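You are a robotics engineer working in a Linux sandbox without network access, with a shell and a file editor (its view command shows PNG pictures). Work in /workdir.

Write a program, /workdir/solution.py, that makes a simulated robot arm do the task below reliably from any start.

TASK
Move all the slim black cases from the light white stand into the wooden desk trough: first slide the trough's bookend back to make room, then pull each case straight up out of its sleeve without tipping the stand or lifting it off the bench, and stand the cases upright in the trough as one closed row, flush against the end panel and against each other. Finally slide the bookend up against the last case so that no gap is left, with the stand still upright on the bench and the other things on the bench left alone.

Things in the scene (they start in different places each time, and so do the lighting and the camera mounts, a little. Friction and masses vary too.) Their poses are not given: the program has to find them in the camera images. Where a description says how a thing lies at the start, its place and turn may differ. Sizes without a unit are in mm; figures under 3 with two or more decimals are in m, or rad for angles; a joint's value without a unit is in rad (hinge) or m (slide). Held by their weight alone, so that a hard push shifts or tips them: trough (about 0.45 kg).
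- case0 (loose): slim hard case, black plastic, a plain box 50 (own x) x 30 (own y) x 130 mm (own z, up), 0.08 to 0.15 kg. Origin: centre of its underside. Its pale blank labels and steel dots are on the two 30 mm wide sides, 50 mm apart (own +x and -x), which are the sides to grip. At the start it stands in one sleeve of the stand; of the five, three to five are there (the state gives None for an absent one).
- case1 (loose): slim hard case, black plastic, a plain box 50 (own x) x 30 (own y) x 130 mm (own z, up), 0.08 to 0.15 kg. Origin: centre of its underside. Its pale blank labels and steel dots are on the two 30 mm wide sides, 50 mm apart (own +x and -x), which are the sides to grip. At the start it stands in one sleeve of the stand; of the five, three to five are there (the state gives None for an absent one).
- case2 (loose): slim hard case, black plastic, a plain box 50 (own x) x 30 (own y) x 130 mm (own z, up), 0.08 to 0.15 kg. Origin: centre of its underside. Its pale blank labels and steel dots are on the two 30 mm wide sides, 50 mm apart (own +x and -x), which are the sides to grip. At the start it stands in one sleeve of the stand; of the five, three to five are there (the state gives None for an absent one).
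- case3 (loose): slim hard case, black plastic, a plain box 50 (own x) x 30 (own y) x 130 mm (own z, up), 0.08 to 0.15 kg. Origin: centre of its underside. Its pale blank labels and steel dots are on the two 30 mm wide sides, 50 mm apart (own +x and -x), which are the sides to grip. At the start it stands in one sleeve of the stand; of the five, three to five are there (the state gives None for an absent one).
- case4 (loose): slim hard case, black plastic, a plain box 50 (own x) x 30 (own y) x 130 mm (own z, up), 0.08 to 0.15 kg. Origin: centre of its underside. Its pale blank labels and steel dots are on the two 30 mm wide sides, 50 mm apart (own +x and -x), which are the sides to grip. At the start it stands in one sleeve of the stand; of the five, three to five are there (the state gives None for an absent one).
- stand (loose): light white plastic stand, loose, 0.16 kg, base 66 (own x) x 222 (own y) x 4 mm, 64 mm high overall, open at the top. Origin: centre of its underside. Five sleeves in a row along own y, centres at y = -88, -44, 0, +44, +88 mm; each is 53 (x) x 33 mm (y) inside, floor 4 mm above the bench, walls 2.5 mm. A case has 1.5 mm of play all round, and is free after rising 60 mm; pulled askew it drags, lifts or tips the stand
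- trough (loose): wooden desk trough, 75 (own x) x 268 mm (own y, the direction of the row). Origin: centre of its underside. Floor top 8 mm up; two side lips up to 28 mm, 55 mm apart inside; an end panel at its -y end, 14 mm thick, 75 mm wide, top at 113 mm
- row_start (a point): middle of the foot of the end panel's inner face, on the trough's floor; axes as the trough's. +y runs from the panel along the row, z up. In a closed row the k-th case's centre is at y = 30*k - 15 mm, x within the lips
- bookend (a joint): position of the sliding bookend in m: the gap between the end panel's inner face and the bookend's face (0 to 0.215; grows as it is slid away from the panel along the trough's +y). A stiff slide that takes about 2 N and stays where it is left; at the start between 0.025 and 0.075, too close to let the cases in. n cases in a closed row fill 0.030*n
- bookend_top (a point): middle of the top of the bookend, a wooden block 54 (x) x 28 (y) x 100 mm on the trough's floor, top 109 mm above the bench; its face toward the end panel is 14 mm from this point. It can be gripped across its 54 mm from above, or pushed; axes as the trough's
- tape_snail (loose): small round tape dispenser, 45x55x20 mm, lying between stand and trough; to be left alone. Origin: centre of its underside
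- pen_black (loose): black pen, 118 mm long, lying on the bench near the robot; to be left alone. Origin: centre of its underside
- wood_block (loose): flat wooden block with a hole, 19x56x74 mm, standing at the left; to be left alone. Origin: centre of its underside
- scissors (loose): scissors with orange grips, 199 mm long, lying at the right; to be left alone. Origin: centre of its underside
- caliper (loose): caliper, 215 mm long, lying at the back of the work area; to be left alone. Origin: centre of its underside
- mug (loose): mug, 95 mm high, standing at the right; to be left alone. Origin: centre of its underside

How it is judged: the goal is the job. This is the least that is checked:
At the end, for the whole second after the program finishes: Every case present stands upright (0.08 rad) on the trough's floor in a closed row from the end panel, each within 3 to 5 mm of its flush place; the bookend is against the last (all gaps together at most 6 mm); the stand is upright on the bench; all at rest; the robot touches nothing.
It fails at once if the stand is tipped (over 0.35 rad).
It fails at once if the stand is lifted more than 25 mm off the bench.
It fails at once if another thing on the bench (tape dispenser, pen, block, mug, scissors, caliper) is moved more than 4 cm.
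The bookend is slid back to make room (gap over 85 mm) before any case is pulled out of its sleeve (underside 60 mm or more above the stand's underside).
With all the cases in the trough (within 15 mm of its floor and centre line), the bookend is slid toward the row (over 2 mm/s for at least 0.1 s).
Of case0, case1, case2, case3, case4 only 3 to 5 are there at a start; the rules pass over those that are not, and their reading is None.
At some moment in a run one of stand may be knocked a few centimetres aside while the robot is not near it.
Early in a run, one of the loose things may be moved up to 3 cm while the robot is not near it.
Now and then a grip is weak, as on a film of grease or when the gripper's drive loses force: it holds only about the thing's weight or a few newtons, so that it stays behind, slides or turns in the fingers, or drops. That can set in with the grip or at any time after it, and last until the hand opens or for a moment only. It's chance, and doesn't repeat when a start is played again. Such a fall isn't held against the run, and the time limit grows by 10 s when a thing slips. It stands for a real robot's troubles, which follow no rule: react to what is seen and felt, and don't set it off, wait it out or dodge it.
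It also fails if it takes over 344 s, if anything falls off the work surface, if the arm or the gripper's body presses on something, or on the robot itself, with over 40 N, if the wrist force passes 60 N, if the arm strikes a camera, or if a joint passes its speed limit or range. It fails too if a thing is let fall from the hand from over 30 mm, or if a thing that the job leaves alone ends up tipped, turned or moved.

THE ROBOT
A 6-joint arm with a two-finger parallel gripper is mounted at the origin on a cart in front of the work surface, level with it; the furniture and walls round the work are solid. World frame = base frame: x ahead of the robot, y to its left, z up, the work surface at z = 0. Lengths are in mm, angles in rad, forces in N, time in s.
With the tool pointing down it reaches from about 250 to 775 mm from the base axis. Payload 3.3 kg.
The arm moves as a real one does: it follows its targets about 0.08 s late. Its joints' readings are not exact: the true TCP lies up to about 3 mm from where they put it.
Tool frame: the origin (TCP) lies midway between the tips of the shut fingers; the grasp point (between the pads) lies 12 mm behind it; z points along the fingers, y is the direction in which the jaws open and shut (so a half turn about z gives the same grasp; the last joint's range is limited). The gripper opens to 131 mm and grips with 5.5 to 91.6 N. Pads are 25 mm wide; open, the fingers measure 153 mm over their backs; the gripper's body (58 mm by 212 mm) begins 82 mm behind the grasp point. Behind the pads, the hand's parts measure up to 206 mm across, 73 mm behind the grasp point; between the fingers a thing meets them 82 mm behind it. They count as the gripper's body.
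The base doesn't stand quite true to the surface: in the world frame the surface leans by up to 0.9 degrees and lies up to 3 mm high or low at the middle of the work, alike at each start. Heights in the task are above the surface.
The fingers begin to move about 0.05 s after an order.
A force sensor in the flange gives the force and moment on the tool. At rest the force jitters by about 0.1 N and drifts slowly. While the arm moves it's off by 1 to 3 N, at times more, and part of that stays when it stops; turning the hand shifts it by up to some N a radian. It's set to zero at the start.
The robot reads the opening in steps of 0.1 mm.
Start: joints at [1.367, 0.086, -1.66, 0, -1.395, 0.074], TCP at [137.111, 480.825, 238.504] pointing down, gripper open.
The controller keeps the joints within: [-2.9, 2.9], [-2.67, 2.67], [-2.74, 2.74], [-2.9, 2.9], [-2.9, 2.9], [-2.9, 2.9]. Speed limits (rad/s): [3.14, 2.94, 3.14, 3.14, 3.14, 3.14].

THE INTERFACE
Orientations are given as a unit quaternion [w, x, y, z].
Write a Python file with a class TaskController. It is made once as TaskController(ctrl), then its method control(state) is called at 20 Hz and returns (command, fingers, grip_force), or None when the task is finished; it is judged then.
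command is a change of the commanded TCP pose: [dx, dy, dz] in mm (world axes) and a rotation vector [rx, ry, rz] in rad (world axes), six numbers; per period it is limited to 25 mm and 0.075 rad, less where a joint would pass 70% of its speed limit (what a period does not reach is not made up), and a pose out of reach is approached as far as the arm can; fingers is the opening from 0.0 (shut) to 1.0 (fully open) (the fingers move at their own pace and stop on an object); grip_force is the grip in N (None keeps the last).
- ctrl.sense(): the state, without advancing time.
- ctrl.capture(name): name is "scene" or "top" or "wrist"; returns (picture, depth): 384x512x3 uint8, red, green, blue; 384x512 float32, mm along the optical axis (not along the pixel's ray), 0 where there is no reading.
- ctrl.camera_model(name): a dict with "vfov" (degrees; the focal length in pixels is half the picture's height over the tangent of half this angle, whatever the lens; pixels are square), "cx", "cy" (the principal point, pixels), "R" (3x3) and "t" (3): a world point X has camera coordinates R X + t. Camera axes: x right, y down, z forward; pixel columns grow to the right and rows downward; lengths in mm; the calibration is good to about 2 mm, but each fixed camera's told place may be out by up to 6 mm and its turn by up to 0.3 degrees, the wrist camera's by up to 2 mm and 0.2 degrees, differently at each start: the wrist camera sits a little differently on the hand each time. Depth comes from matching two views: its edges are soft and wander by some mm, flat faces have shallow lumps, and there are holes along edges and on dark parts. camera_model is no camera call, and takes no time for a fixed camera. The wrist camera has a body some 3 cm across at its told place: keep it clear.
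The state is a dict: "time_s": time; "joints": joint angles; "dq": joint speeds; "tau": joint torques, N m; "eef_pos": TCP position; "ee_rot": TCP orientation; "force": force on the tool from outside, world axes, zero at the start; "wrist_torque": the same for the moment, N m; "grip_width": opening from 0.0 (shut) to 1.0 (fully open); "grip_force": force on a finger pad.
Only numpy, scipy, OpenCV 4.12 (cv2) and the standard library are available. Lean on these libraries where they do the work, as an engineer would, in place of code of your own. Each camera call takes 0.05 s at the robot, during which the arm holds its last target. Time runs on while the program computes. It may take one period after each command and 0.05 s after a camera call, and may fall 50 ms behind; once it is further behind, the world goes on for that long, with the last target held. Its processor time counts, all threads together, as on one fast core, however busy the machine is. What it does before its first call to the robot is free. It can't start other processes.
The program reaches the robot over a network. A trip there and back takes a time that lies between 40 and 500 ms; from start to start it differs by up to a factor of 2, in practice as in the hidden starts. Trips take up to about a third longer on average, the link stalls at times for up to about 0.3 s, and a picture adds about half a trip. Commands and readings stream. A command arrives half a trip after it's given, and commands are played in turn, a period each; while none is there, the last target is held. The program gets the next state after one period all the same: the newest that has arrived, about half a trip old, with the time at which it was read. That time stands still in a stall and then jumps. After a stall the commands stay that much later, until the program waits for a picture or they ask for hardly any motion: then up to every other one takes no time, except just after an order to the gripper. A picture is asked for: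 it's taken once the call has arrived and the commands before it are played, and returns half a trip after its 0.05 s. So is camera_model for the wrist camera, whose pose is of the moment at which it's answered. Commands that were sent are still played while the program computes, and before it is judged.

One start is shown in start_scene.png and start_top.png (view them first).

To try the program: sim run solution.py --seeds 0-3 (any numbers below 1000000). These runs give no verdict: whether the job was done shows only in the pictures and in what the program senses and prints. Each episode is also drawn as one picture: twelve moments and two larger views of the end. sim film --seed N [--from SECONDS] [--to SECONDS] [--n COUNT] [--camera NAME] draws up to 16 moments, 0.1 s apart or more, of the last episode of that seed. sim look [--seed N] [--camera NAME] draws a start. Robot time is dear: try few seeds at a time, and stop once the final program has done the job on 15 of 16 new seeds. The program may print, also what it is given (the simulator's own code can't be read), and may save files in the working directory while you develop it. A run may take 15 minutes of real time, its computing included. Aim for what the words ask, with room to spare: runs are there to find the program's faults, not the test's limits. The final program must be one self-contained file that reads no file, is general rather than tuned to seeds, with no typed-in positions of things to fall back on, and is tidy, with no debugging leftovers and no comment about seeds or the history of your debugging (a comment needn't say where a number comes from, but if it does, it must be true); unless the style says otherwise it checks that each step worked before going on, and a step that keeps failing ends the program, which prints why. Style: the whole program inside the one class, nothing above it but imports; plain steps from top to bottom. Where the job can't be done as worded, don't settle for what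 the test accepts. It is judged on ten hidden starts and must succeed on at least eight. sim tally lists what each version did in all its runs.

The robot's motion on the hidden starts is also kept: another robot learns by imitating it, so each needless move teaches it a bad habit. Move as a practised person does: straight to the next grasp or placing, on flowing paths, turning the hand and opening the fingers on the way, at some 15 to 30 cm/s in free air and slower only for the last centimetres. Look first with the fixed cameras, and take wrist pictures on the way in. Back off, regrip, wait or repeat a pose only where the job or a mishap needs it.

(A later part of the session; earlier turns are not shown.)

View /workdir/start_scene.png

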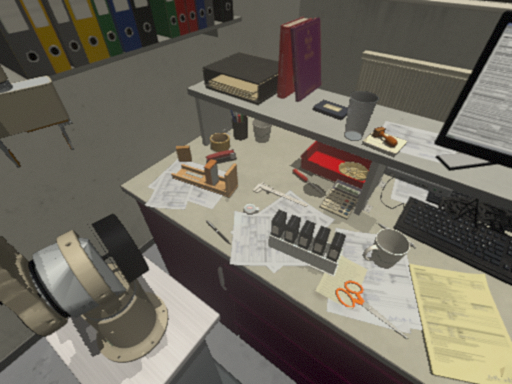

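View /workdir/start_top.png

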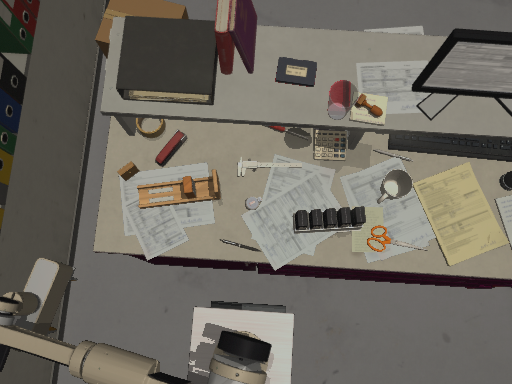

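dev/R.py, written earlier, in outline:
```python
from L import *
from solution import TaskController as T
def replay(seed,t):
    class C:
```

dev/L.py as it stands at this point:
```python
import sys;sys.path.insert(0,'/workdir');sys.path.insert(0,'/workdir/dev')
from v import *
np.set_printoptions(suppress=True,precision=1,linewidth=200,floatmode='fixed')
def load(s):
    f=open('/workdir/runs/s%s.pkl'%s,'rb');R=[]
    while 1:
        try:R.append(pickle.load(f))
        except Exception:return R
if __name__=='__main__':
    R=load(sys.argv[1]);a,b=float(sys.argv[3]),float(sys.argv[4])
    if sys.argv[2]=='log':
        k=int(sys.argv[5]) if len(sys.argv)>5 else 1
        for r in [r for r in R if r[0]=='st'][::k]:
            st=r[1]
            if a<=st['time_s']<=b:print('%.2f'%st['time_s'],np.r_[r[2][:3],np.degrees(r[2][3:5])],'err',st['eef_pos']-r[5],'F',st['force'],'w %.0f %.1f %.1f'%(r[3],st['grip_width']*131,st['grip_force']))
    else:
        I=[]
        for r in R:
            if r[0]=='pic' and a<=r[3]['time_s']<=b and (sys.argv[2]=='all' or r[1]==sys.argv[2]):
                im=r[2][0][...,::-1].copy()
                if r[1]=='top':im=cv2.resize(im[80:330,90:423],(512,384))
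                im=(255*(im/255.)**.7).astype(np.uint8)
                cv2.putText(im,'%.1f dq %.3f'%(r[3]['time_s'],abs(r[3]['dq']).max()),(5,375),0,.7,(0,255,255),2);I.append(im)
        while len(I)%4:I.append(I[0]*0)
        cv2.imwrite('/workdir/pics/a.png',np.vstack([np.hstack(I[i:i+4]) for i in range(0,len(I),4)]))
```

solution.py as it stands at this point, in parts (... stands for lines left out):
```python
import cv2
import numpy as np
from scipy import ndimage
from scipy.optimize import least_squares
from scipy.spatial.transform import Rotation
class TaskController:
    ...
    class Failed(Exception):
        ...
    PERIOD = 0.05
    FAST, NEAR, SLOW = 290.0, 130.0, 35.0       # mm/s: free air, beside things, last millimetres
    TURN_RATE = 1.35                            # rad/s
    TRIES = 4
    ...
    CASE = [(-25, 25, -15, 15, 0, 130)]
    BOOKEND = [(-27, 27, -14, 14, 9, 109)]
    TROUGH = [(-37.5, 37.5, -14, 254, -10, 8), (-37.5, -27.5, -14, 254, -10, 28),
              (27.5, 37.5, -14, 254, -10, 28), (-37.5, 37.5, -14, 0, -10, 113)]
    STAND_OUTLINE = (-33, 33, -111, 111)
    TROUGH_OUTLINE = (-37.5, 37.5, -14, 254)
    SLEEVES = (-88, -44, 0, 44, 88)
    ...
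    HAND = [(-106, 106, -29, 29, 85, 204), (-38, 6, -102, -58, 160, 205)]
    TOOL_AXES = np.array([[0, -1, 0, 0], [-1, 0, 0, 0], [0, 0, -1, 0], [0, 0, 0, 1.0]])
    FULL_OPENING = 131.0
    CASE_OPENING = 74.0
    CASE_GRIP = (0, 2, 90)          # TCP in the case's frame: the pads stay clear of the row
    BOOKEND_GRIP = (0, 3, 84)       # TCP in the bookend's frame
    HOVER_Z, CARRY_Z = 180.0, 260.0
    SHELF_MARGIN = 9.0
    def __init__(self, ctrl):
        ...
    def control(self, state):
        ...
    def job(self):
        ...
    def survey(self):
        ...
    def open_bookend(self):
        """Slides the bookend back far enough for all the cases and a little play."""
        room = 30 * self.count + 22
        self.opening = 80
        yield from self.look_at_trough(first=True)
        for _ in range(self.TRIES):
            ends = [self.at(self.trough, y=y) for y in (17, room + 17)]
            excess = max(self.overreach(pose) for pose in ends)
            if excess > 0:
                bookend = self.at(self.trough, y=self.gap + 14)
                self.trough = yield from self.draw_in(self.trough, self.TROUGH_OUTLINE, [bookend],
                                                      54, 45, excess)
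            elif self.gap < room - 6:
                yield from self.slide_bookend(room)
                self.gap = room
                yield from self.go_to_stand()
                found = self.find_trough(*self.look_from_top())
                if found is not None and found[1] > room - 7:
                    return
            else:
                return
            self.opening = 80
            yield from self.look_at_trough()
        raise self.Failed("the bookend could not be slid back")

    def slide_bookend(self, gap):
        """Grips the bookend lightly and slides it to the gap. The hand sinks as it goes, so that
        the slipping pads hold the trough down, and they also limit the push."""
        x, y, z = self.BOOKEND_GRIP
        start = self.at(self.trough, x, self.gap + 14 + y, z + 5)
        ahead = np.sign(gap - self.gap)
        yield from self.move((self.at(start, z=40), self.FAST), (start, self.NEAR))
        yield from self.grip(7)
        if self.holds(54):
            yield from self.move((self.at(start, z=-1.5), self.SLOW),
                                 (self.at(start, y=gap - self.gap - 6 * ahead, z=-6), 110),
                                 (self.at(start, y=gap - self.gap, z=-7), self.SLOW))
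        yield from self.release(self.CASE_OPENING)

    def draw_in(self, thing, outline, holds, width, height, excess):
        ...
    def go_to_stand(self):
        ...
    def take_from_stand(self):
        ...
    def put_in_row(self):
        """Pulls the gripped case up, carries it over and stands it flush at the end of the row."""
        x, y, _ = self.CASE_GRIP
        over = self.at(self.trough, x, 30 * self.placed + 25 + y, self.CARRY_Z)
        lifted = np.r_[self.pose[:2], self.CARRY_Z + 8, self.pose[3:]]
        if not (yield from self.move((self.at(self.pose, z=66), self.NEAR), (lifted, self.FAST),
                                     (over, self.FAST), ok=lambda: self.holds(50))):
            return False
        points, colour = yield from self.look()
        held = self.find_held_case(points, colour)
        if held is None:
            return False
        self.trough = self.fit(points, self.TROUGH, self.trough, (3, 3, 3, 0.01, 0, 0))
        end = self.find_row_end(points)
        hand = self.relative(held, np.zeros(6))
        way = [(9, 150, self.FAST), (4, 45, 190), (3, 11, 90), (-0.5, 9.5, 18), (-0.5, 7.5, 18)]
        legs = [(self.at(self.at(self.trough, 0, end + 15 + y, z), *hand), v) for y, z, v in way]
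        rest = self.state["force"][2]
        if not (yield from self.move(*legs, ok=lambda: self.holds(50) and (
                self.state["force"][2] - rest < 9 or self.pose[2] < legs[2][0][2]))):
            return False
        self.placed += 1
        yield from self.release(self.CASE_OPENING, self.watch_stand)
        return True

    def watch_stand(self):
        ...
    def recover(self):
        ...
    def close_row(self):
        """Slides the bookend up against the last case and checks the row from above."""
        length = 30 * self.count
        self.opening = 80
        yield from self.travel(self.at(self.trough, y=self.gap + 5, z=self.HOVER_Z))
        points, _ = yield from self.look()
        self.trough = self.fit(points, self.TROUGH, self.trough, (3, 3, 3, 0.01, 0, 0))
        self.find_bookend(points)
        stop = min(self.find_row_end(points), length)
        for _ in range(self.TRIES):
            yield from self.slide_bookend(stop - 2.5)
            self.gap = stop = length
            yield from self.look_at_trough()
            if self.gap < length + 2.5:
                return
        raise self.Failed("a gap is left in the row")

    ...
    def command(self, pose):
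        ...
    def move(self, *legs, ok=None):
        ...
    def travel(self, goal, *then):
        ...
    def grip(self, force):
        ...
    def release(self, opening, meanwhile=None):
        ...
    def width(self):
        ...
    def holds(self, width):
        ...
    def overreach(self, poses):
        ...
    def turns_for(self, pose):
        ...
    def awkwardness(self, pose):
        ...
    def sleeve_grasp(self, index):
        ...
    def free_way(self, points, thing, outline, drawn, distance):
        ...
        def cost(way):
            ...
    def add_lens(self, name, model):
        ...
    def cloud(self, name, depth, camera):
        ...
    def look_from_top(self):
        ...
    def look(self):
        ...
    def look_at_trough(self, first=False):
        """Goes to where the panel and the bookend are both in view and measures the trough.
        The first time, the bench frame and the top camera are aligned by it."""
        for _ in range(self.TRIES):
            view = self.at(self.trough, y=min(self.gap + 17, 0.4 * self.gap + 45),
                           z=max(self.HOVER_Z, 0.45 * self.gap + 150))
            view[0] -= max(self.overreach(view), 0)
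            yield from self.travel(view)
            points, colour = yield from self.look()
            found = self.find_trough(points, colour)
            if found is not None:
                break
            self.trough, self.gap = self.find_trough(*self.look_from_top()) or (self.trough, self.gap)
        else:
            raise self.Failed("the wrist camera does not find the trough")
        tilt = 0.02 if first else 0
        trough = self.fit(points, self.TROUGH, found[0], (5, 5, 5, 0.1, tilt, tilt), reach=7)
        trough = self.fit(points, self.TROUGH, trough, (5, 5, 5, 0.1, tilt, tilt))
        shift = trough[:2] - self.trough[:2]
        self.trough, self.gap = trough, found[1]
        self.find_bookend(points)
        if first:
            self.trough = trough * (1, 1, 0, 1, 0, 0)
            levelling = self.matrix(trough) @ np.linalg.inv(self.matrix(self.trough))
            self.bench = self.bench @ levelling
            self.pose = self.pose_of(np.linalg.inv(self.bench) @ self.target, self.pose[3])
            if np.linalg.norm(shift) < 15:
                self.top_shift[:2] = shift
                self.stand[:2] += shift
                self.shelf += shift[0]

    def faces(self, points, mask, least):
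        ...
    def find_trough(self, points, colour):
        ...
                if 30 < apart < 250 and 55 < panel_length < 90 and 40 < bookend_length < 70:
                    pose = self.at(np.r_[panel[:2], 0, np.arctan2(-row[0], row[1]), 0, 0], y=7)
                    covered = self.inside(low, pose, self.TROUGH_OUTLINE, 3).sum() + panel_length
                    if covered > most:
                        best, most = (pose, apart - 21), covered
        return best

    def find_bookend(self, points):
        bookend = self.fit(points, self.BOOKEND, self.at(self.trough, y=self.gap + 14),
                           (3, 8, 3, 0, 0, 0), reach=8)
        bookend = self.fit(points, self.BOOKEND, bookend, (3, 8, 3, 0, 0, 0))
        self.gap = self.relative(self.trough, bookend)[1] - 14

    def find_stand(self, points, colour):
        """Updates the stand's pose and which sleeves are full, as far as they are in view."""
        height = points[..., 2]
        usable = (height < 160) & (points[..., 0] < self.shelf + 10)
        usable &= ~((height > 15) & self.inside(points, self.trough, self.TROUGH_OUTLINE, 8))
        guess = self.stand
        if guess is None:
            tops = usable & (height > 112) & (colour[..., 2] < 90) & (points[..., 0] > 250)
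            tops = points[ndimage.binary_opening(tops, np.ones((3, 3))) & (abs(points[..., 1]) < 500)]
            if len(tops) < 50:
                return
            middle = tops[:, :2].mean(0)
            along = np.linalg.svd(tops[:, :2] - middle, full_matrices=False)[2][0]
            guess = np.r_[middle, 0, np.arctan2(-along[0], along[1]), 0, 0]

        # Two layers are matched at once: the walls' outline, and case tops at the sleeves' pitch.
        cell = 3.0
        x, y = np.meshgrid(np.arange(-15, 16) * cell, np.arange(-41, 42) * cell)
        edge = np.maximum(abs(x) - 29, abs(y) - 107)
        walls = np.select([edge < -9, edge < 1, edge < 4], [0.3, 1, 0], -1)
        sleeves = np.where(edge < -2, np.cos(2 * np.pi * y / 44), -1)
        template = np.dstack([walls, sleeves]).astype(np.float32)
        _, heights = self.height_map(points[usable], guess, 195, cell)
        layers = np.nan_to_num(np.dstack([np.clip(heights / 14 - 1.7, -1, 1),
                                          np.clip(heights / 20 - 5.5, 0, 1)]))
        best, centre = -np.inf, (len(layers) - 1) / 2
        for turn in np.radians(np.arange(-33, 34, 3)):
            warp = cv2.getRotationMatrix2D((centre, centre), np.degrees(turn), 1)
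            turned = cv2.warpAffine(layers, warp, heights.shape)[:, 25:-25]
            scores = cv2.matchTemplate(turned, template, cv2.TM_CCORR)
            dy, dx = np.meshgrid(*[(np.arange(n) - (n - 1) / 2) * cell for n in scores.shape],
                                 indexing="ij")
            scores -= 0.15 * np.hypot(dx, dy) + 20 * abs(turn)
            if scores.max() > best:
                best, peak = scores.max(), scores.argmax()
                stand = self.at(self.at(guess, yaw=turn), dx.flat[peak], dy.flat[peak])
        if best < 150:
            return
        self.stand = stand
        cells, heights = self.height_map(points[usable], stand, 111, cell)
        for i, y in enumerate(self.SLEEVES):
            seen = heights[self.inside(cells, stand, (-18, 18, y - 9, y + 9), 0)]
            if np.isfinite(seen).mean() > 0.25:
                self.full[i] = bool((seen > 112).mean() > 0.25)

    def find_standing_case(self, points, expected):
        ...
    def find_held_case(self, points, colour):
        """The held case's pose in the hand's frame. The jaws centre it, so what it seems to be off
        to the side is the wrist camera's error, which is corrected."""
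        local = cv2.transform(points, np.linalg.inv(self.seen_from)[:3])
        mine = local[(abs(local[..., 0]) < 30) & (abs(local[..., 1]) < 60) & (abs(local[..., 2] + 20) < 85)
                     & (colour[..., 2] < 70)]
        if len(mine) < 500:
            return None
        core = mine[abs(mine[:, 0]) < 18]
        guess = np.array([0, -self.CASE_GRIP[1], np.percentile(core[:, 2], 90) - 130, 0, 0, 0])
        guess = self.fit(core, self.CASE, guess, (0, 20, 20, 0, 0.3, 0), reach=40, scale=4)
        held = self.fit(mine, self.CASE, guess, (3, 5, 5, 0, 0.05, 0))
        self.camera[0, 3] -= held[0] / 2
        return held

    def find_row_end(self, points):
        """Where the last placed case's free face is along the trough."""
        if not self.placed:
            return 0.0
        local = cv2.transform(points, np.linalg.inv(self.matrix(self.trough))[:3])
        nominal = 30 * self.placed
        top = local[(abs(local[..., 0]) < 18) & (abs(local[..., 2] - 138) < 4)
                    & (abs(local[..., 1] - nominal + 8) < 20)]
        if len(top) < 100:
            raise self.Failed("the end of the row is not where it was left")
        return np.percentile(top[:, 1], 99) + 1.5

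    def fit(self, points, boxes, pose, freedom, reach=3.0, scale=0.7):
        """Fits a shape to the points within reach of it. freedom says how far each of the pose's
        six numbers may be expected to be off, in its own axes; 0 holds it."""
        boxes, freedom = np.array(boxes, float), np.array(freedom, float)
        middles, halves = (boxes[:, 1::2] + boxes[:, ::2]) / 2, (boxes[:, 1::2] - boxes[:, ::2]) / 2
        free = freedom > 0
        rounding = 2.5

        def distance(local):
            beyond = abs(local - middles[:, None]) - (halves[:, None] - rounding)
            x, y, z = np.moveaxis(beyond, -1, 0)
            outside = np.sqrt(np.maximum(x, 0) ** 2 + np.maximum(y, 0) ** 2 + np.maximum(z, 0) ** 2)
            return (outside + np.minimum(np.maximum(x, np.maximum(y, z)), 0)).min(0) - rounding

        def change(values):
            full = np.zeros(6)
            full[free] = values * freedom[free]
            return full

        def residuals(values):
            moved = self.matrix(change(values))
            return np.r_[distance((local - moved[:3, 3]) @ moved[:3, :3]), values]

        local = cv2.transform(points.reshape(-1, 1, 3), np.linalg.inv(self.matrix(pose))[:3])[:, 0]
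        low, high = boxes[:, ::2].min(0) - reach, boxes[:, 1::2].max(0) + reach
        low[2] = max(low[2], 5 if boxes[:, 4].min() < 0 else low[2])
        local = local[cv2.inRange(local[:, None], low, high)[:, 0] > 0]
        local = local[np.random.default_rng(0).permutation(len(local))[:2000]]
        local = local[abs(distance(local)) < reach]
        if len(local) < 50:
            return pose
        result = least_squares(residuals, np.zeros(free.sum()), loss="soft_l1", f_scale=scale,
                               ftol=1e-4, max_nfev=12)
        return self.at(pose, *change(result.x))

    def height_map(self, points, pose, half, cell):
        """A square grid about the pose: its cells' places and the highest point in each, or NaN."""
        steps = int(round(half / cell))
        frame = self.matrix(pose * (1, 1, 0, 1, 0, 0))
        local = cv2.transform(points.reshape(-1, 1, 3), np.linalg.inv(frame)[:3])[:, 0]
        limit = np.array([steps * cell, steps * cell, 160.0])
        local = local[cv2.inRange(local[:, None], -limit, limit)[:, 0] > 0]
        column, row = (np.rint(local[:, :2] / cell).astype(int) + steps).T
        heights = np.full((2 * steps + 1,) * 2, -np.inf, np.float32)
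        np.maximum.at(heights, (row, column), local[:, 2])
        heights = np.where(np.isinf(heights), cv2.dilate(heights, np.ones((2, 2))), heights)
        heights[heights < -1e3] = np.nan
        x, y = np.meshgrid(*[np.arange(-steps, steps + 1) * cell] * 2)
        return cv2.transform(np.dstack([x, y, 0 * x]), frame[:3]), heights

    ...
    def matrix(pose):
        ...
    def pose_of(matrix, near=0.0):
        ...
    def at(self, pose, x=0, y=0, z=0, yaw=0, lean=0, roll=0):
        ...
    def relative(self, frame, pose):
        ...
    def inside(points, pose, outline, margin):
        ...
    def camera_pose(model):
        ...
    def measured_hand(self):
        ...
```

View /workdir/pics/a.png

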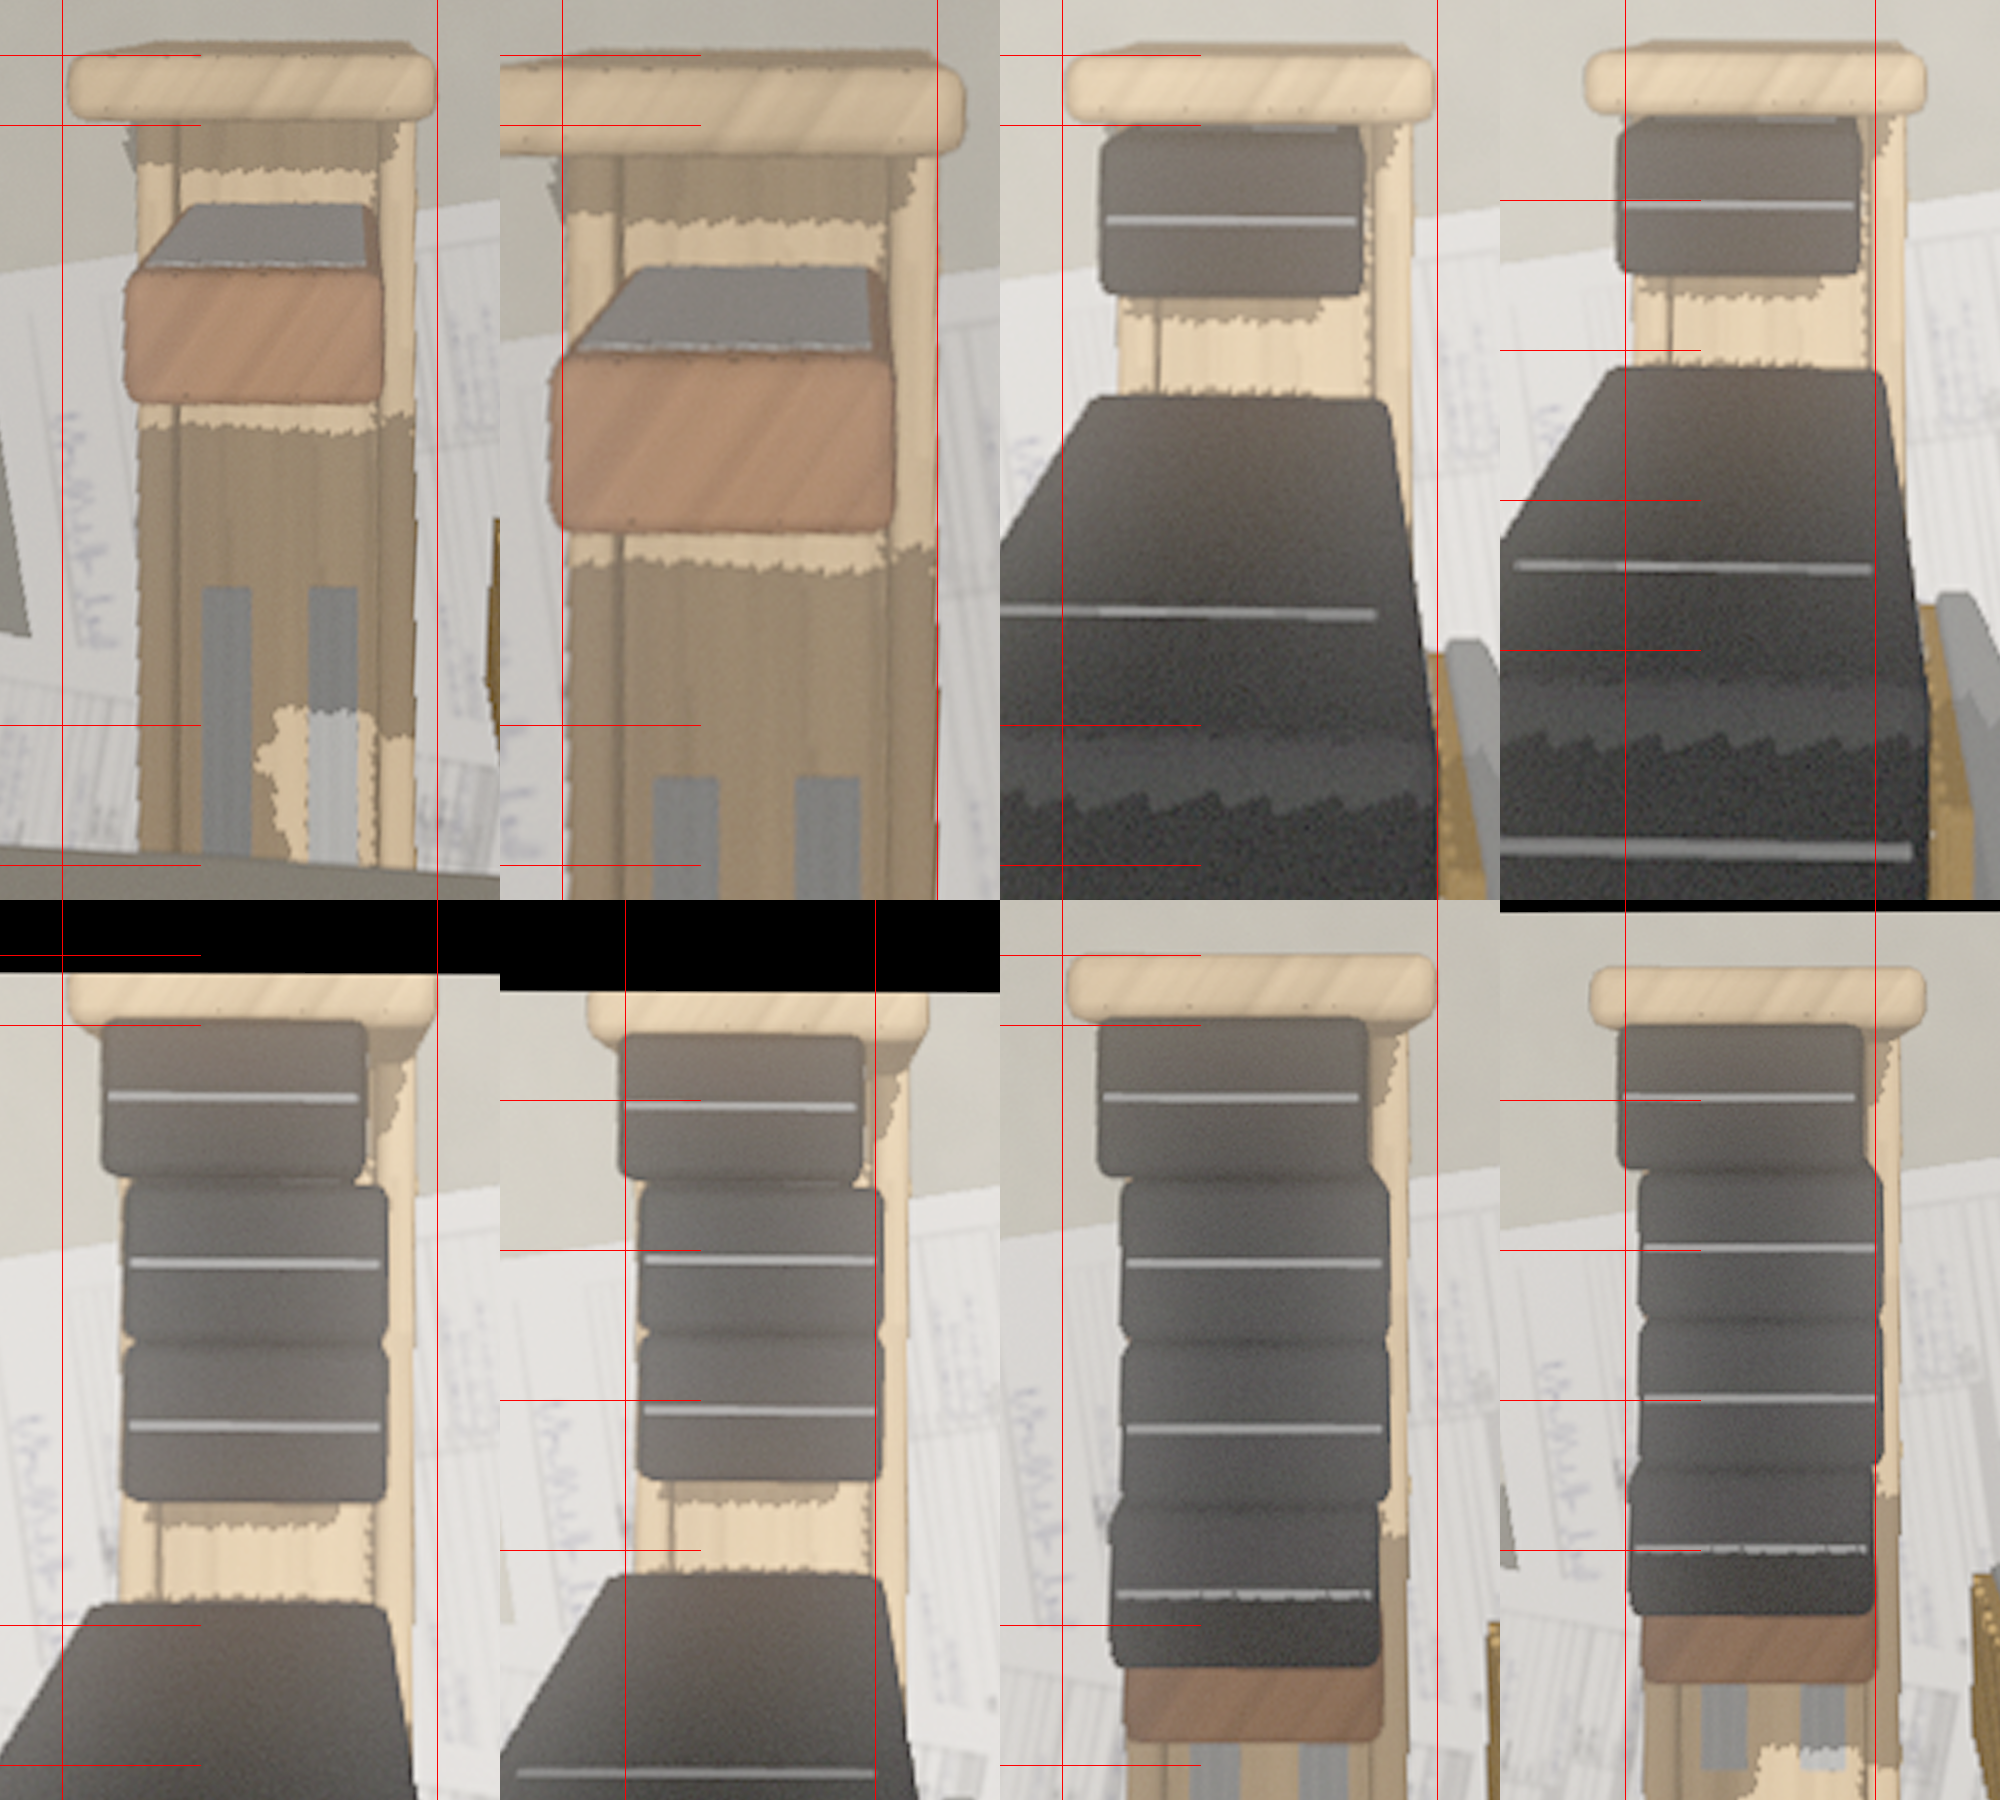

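```bash
cd /workdir; cat > dev/R2.py <<'E'
from R import *
np.set_printoptions(precision=2)
out=[]
for t,tr in ((11.5,[518.01,96.18,.12,19.93]),(19.2,[518.2,96.8,-.25,19.83]),(27.7,[517.66,96.66,-.35,19.88]),(36.7,[516.79,95.33,-.52,19.83])):
    c,(P,col),im=replay(1,t);h=c.find_held_case(P,col);c,(P,col),im=replay(1,t);hand=c.pose_of(c.seen_from);H=c.at(hand,*h);print(h,hand)
    tr=np.r_[tr[:3],np.radians(tr[3]),0,0]
    col_=[]
    for pose,z,w,ys in ((H,1,25,(-30,10)),(H,129,25,(-30,25)),(tr,112,37.5,(-25,40))):
        o=ortho(c,im,pose,z,ys=ys)
        for x in (-w,w):cv2.line(o,(int((x+50)*5),0),(int((x+50)*5),2000),(0,0,255))
        for y in (-15,0,15):cv2.line(o,(0,int((y-ys[0])*5)),(200,int((y-ys[0])*5)),(0,0,255))
        col_.append(o)
    out.append(np.vstack(col_))
cv2.imwrite('pics/a.png',np.hstack(out))
E
python3 dev/R2.py; python3 dev/L.py 1 log 11.4 13.6 2;python3 dev/L.py 1 log 19.1 21.3 2
```

View /workdir/pics/a.png

```text
[  1.44  -3.27 -89.22   0.00  -0.00   0.00] [506.42 120.71 262.00   0.35   0.00  -0.00]
[  0.29  -3.23 -89.77   0.00  -0.00   0.00] [498.00 150.11 262.24   0.35  -0.00  -0.00]
[  0.34  -2.97 -89.58   0.00  -0.00   0.00] [488.05 178.69 261.83   0.35  -0.00  -0.00]
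[  0.33  -3.25 -89.42   0.00  -0.00   0.00] [476.83 206.92 261.65   0.35  -0.00   0.00]
11.55 [507.1 119.9 258.0  19.8   0.0] err [-0.5  0.8  4.0] F [-4.6  3.4 -0.6] w 0 50.0 15.9
11.65 [507.3 120.4 247.9  19.9   0.1] err [-0.4  0.5 14.0] F [-4.8  3.2 -0.9] w 0 50.0 15.9
11.75 [507.6 120.5 230.9  19.9   0.2] err [ 0.5  0.7 30.4] F [-4.8  3.5  0.4] w 0 50.0 15.9
11.85 [507.9 119.9 213.1  19.9   0.2] err [ 1.6  1.7 40.1] F [-5.3  3.6  2.2] w 0 50.0 15.9
11.95 [508.2 119.1 195.6  19.9   0.2] err [ 0.6  2.3 39.8] F [-4.1  3.2  0.2] w 0 50.0 15.9
12.05 [508.4 118.3 178.1  19.9   0.2] err [-0.4  2.6 38.0] F [-3.9  3.5 -1.1] w 0 50.0 15.9
12.15 [508.7 117.5 160.6  19.9   0.2] err [-0.4  2.6 37.8] F [-4.6  3.8 -1.4] w 0 50.0 15.9
12.25 [509.0 116.8 144.0  19.9   0.2] err [-0.3  2.6 37.1] F [-5.0  4.2 -0.5] w 0 50.0 15.9
12.35 [509.2 116.3 131.0  19.9   0.2] err [-0.2  2.4 32.7] F [-4.0  3.3 -1.4] w 0 50.0 15.9
12.45 [509.3 116.0 121.6  19.9   0.2] err [-0.2  1.9 25.1] F [-4.4  3.8 -0.7] w 0 50.0 15.9
12.55 [509.4 115.8 113.1  19.9   0.2] err [-0.4  1.3 19.6] F [-4.2  3.7 -0.4] w 0 50.0 15.9
12.65 [509.5 115.4 105.4  19.9   0.2] err [-0.3  1.0 17.4] F [-4.7  3.8 -0.2] w 0 50.0 15.9
12.75 [509.8 114.7 100.8  19.9   0.2] err [ 0.1  1.4 14.0] F [-5.6  2.9  0.1] w 0 50.0 15.9
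12.85 [510.2 113.5  99.4  19.9   0.2] err [-0.2  2.0  7.6] F [-4.4  4.0 -1.0] w 0 50.0 15.9
12.95 [510.6 112.5  98.6  19.9   0.2] err [-1.0  2.3  2.7] F [-4.8  4.0 -0.6] w 0 50.0 15.9
13.05 [510.7 112.2  97.6  19.9   0.2] err [-0.6  1.5  2.0] F [-5.1  3.7 -0.5] w 0 50.0 15.9
13.15 [510.7 112.1  97.0  19.9   0.2] err [0.1 0.6 2.4] F [-5.1  3.7 -0.5] w 0 50.0 15.9
13.25 [510.7 112.1  96.9  19.9   0.2] err [0.6 0.2 1.9] F [-4.5  4.0 -0.4] w 0 50.0 15.9
13.35 [510.7 112.1  96.9  19.9   0.2] err [0.3 0.1 0.9] F [-4.6  3.8 -0.5] w 74 50.0 15.9
19.31 [498.6 149.9 254.3  19.9   0.1] err [-0.3  0.3  8.0] F [-4.5  3.1 -1.2] w 0 50.0 16.0
19.41 [498.7 149.9 240.0  19.9   0.2] err [ 0.1  0.5 22.1] F [-5.0  3.0 -1.2] w 0 50.0 16.0
19.51 [498.9 149.5 222.1  19.8   0.2] err [ 1.7  1.6 36.8] F [-4.5  4.0  0.8] w 0 50.0 16.0
19.61 [499.2 148.7 204.5  19.8   0.2] err [ 1.5  2.2 40.7] F [-5.3  3.6 -0.2] w 0 50.0 16.0
19.71 [499.5 147.9 187.0  19.8   0.2] err [ 0.3  1.9 38.8] F [-5.5  2.4 -0.9] w 0 50.0 16.0
19.81 [499.7 147.1 169.5  19.8   0.2] err [-0.2  1.8 37.9] F [-3.6  2.3 -1.4] w 0 50.0 16.0
19.91 [500.0 146.4 152.2  19.8   0.2] err [-0.1  1.9 37.9] F [-4.5  4.0 -1.0] w 0 50.0 16.0
20.01 [500.3 145.7 137.1  19.8   0.2] err [ 0.1  1.7 35.5] F [-5.2  3.3 -1.1] w 0 50.0 16.0
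20.11 [500.4 145.3 126.2  19.8   0.2] err [ 0.2  1.3 29.1] F [-5.3  4.1 -1.7] w 0 50.0 16.0
20.21 [500.5 145.1 117.5  19.8   0.2] err [ 0.0  0.8 21.9] F [-5.1  4.4 -1.4] w 0 50.0 16.0
20.31 [500.6 144.8 109.2  19.8   0.2] err [-0.3  0.8 18.3] F [-4.9  3.6 -2.4] w 0 50.0 16.0
20.41 [500.8 144.3 102.8  19.8   0.2] err [-0.1  1.2 16.1] F [-5.1  3.7 -1.6] w 0 50.0 16.0
20.51 [501.1 143.3 100.1  19.8   0.2] err [-0.0  1.9 10.9] F [-4.1  4.0 -0.9] w 0 50.0 16.0
20.61 [501.6 142.1  99.3  19.8   0.2] err [-0.7  2.5  4.6] F [-5.3  2.7 -2.0] w 0 50.0 16.0
20.71 [501.8 141.5  98.3  19.8   0.2] err [-1.0  2.0  1.9] F [-4.8  3.6 -1.4] w 0 50.0 16.0
20.81 [501.8 141.3  97.4  19.8   0.2] err [-0.2  1.0  2.3] F [-5.1  3.2 -1.0] w 0 50.0 16.0
20.91 [501.8 141.3  97.1  19.8   0.2] err [0.5 0.4 2.4] F [-5.2  3.2 -1.3] w 0 50.0 16.0
21.01 [501.8 141.3  97.0  19.8   0.2] err [0.5 0.1 1.4] F [-4.7  4.0 -1.2] w 74 50.0 16.0
21.30 [501.8 141.3  97.4  19.8   0.2] err [0.2 0.2 0.3] F [-4.8  3.4  0.1] w 74 70.6 0.0
```

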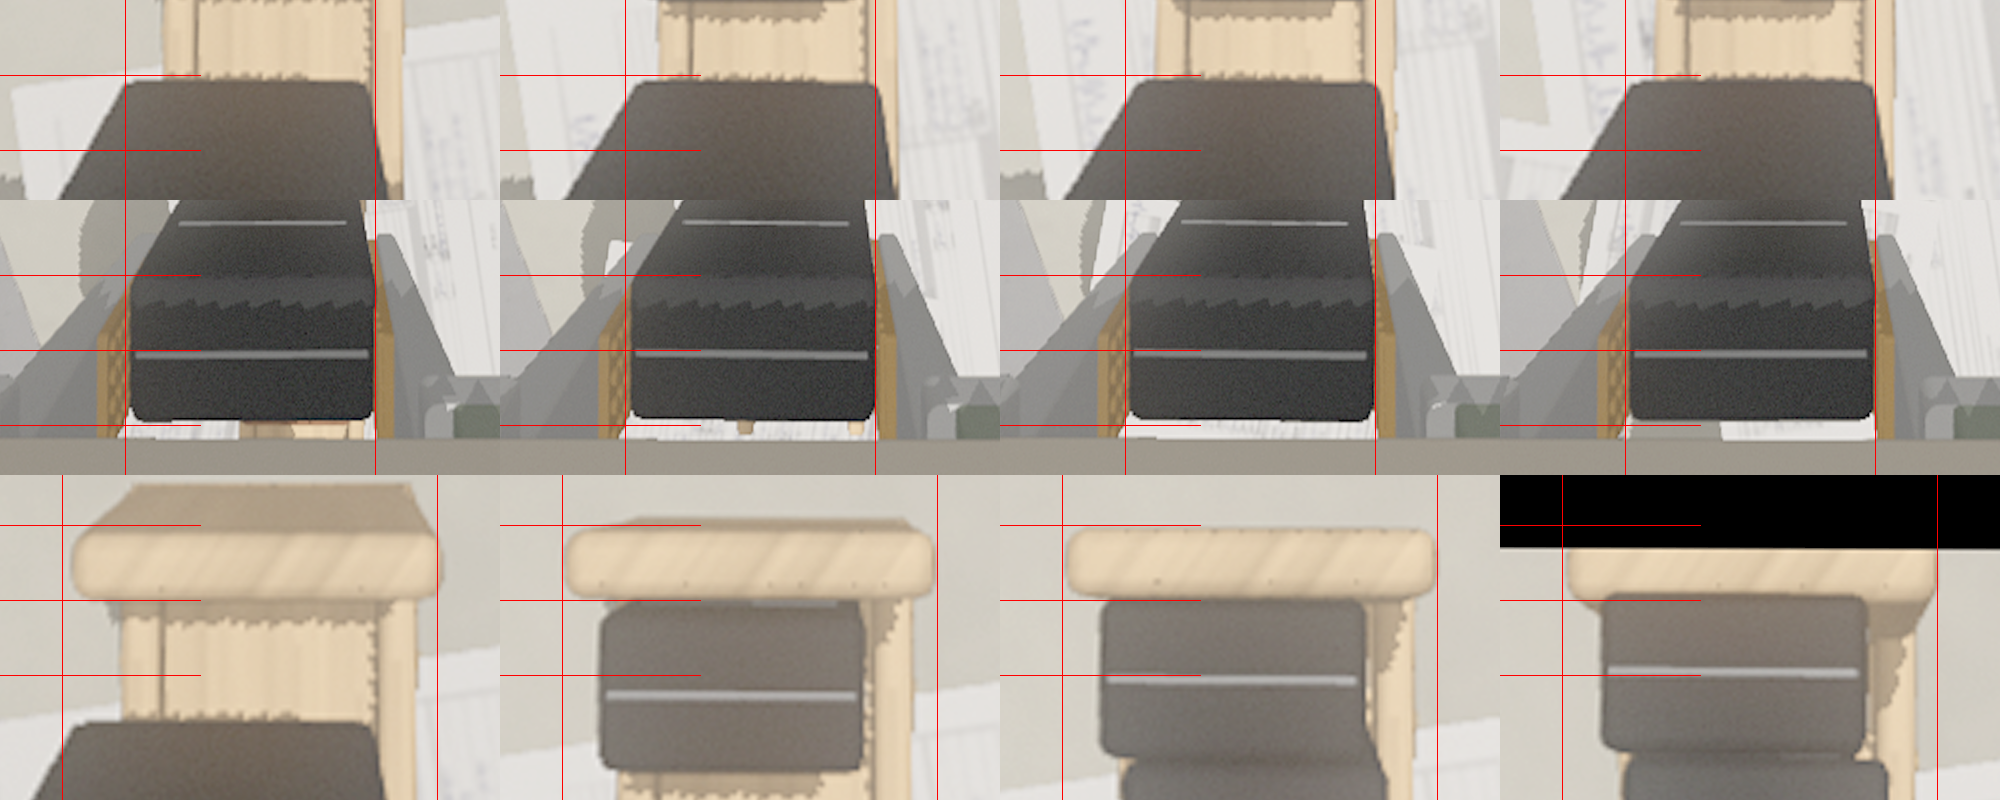

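```bash
cd /workdir; python3 - <<'E'
s=open('solution.py').read()
def sub(a,b,n=1):
    global s
    assert s.count(a)>=1,a
    s=s.replace(a,b)
def block(a,b,new):
    global s
    i=s.index(a);j=s.index(b,i);s=s[:i]+new+s[j:]
block('    def find_bookend(','    def find_stand(','''    def far_face(self, points, height, near):
        """Where along the trough the top at that height ends, on the side away from the panel."""
        local = cv2.transform(points, np.linalg.inv(self.matrix(self.trough))[:3])
        top = local[(abs(local[..., 0]) < 18) & (abs(local[..., 2] - height) < 3.5)
                    & (abs(local[..., 1] - near + 5) < 22)]
        return np.percentile(top[:, 1], 98) + 1.7 if len(top) >= 100 else None

    def find_bookend(self, points):
        back = self.far_face(points, 109, self.gap + 28)
        if back is None:
            raise self.Failed("the bookend is not where it was left")
        self.gap = back - 28

''')
block('    def find_row_end(','    def fit(','''    def side_offset(self, colour, case, y, heights):
        """How far to the side the dark outline of a case is from its pose, at those heights."""
        x, z = np.meshgrid(np.arange(-32, 32.1, 0.25), np.linspace(*heights, 12))
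        view = np.linalg.inv(self.seen_from @ self.camera) @ self.matrix(case)
        spots = cv2.transform(np.dstack([x, y + 0 * x, z]), view[:3])
        rays = self.lenses["wrist"]
        pixels = (spots[..., :2] / spots[..., 2:] - rays[0, 0, :2]) / (rays[1, 1, :2] - rays[0, 0, :2])
        strip = cv2.remap(np.log(colour[..., 2] + np.float32(10)), pixels.astype(np.float32), None,
                          cv2.INTER_LINEAR)
        slope = ndimage.gaussian_filter1d(strip.mean(0), 2, order=1)
        left, right = x[0, slope[:56].argmin()], x[0, -56:][slope[-56:].argmax()]
        return (left + right) / 2 if abs(right - left - 49) < 2.5 else None

    def find_row_end(self, points):
        """Where the last placed case's free face is along the trough."""
        end = self.far_face(points, 138, 30 * self.placed) if self.placed else 0.0
        if end is None:
            raise self.Failed("the end of the row is not where it was left")
        return end

    def follow_trough(self, points):
        """Corrects the trough's pose from a view of the row. Behind a long row the panel is not seen."""
        self.trough = self.fit(points, self.TROUGH, self.trough,
                               (3, 3 * (self.placed < 4), 3, 0.01, 0, 0))

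''')
sub('''        self.camera[0, 3] -= held[0] / 2
        return held
''','''        foot = self.side_offset(colour, self.at(self.pose_of(self.seen_from), *held), -13, (4, 24))
        self.camera[0, 3] -= held[0] / 2
        return held if foot is None else self.at(held, x=foot, roll=-foot / 115)
''')
sub('''        self.trough = self.fit(points, self.TROUGH, self.trough, (3, 3, 3, 0.01, 0, 0))
        end =''','''        end =''')
sub('''        held = self.find_held_case(points, colour)
''','''        self.follow_trough(points)
        held = self.find_held_case(points, colour)
''')
sub('''        self.trough = self.fit(points, self.TROUGH, self.trough, (3, 3, 3, 0.01, 0, 0))
        self.find_bookend''','''        self.follow_trough(points)
        self.find_bookend''')
sub('''        trough = self.fit(points, self.TROUGH, found[0], (5, 5, 5, 0.1, tilt, tilt), reach=7)
        trough = self.fit(points, self.TROUGH, trough, (5, 5, 5, 0.1, tilt, tilt))
''','''        trough = self.fit(points, self.TROUGH, found[0], (5, 5, 5, 0.1, tilt, tilt), reach=7)
''')
block("        local = local[np.random","    def height_map",'''        sample = local[np.random.default_rng(0).permutation(len(local))[:2500]]
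        values = np.zeros(free.sum())
        for limit in (reach, reach / 2):
            local = sample
            local = sample[abs(residuals(values)[:len(sample)]) < limit]
            if len(local) >= 50:
                values = least_squares(residuals, values, loss="soft_l1", f_scale=scale,
                                       ftol=1e-4, max_nfev=10).x
        return self.at(pose, *change(values))

''')
sub("reach=3.0, scale","reach=5.0, scale")
sub('''            yield from self.move((self.at(start, z=-1.5), self.SLOW),
                                 (self.at(start, y=gap - self.gap - 6 * ahead, z=-6), 110),
                                 (self.at(start, y=gap - self.gap, z=-7), self.SLOW))''','''            yield from self.move((self.at(start, z=-2.5), 15),
                                 (self.at(start, y=gap - self.gap - 10 * ahead, z=-4.5), 120),
                                 (self.at(start, y=gap - self.gap, z=-4.5), self.SLOW))''')
sub("self.slide_bookend(stop - 2.5)","self.slide_bookend(stop - 6)")
sub("self.slide_bookend(room)","self.slide_bookend(room + 3)")
sub("self.gap < length + 2.5","self.gap < length + 2")
open('solution.py','w').write(s)
E
cat > dev/R3.py <<'E'
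from R import *
import time
np.set_printoptions(precision=2)
rng=np.random.default_rng(0)
for k,(t,tr) in enumerate(((11.5,[518.01,96.18,.12,19.93]),(19.2,[518.2,96.8,-.25,19.83]),(27.7,[517.66,96.66,-.35,19.88]),(36.7,[516.79,95.33,-.52,19.83]),(39.8,[516.79,95.33,-.52,19.83]))):
    c,(P,col),im=replay(1,t);tr=np.r_[tr[:3],np.radians(tr[3]),0,0];c.placed=k
    for d in ((0,0),(3,2),(-3,-2)):
        c.trough=c.at(tr,*d);t0=time.time();c.follow_trough(P);print('  ',c.relative(tr,c.trough)*[1,1,1,57,0,0],'%.2f'%c.find_row_end(P),'%.3f'%(time.time()-t0))
    if k<4:print(t,c.find_held_case(P,col)*[1,1,1,57,57,57])
for t,tr,g in ((2.7,None,29),(43.3,[516.61,96.24,-.42,20.02],120),(46.7,[519.34,93.58,-.43,19.85],120),(50,[520.33,93.07,-.34,19.72],120),(53.3,[522.35,91.89,-.35,19.82],120)):
    c,(P,col),im=replay(1,t);f=c.find_trough(P,col);ti=.02*(tr is None);c.trough=c.fit(P,c.TROUGH,f[0],(5,5,5,.1,ti,ti),reach=7);c.gap=f[1];c.find_bookend(P);c.placed=4*(t>3);print(t,f[1],c.trough*[1,1,1,57.3,57.3,57.3],c.gap,c.find_row_end(P))
E
python3 dev/R3.py
```

```text
   [ 1.21 -0.01 -0.01  0.02  0.00  0.00] 0.00 0.018
   [ 1.38 -0.01 -0.02  0.05  0.00  0.00] 0.00 0.019
   [ 1.14 -0.01 -0.02  0.11  0.00  0.00] 0.00 0.015
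11.5 [  0.87  -3.28 -89.21   0.00  -0.18   0.25]
   [-0.00 -0.01  0.02  0.10  0.00  0.00] 29.57 0.016
   [-0.29 -0.11  0.00 -0.35  0.00  0.00] 29.72 0.020
   [ 0.00 -0.03  0.01  0.07  0.00  0.00] 29.59 0.025
19.2 [  1.52  -3.23 -89.77   0.00  -0.24  -0.68]
   [-0.17  0.03 -0.01 -0.13  0.00  0.00] 59.60 0.013
   [-0.15  0.04 -0.01 -0.12  0.00  0.00] 59.59 0.017
   [-0.19  0.03 -0.01 -0.15  0.00  0.00] 59.60 0.019
27.7 [  1.76  -2.96 -89.58   0.00  -0.18  -0.74]
   [-0.06 -0.03 -0.03  0.03  0.00  0.00] 90.99 0.016
   [-0.01 -0.03 -0.02  0.02  0.00  0.00] 90.99 0.020
   [-0.11 -0.04 -0.02  0.04  0.00  0.00] 91.00 0.017
36.7 [  0.62  -3.25 -89.42   0.00  -0.13  -0.19]
   [-0.21 -0.00 -0.40  0.18  0.00  0.00] 121.13 0.014
   [-0.16  2.00 -0.42  0.21  0.00  0.00] 119.16 0.012
   [-0.17 -2.00 -0.40  0.23  0.00  0.00] 123.11 0.013
2.7 30.121395715393128 [515.89  94.46  -3.58  19.68   0.12  -0.18] 28.87806 0.0
43.3 124.3779617141249 [516.69  96.39  -0.41  20.05   0.00   0.00] 118.37604 119.26109
46.7 123.14535133703848 [519.24  93.72  -0.39  19.84   0.00   0.00] 118.04086 118.90962
50 123.3665052730814 [520.36  93.11  -0.35  19.76   0.00   0.00] 117.9778 118.30099
53.3 122.9670808142989 [522.31  92.00  -0.34  19.78   0.00   0.00] 117.380905 118.39097
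```

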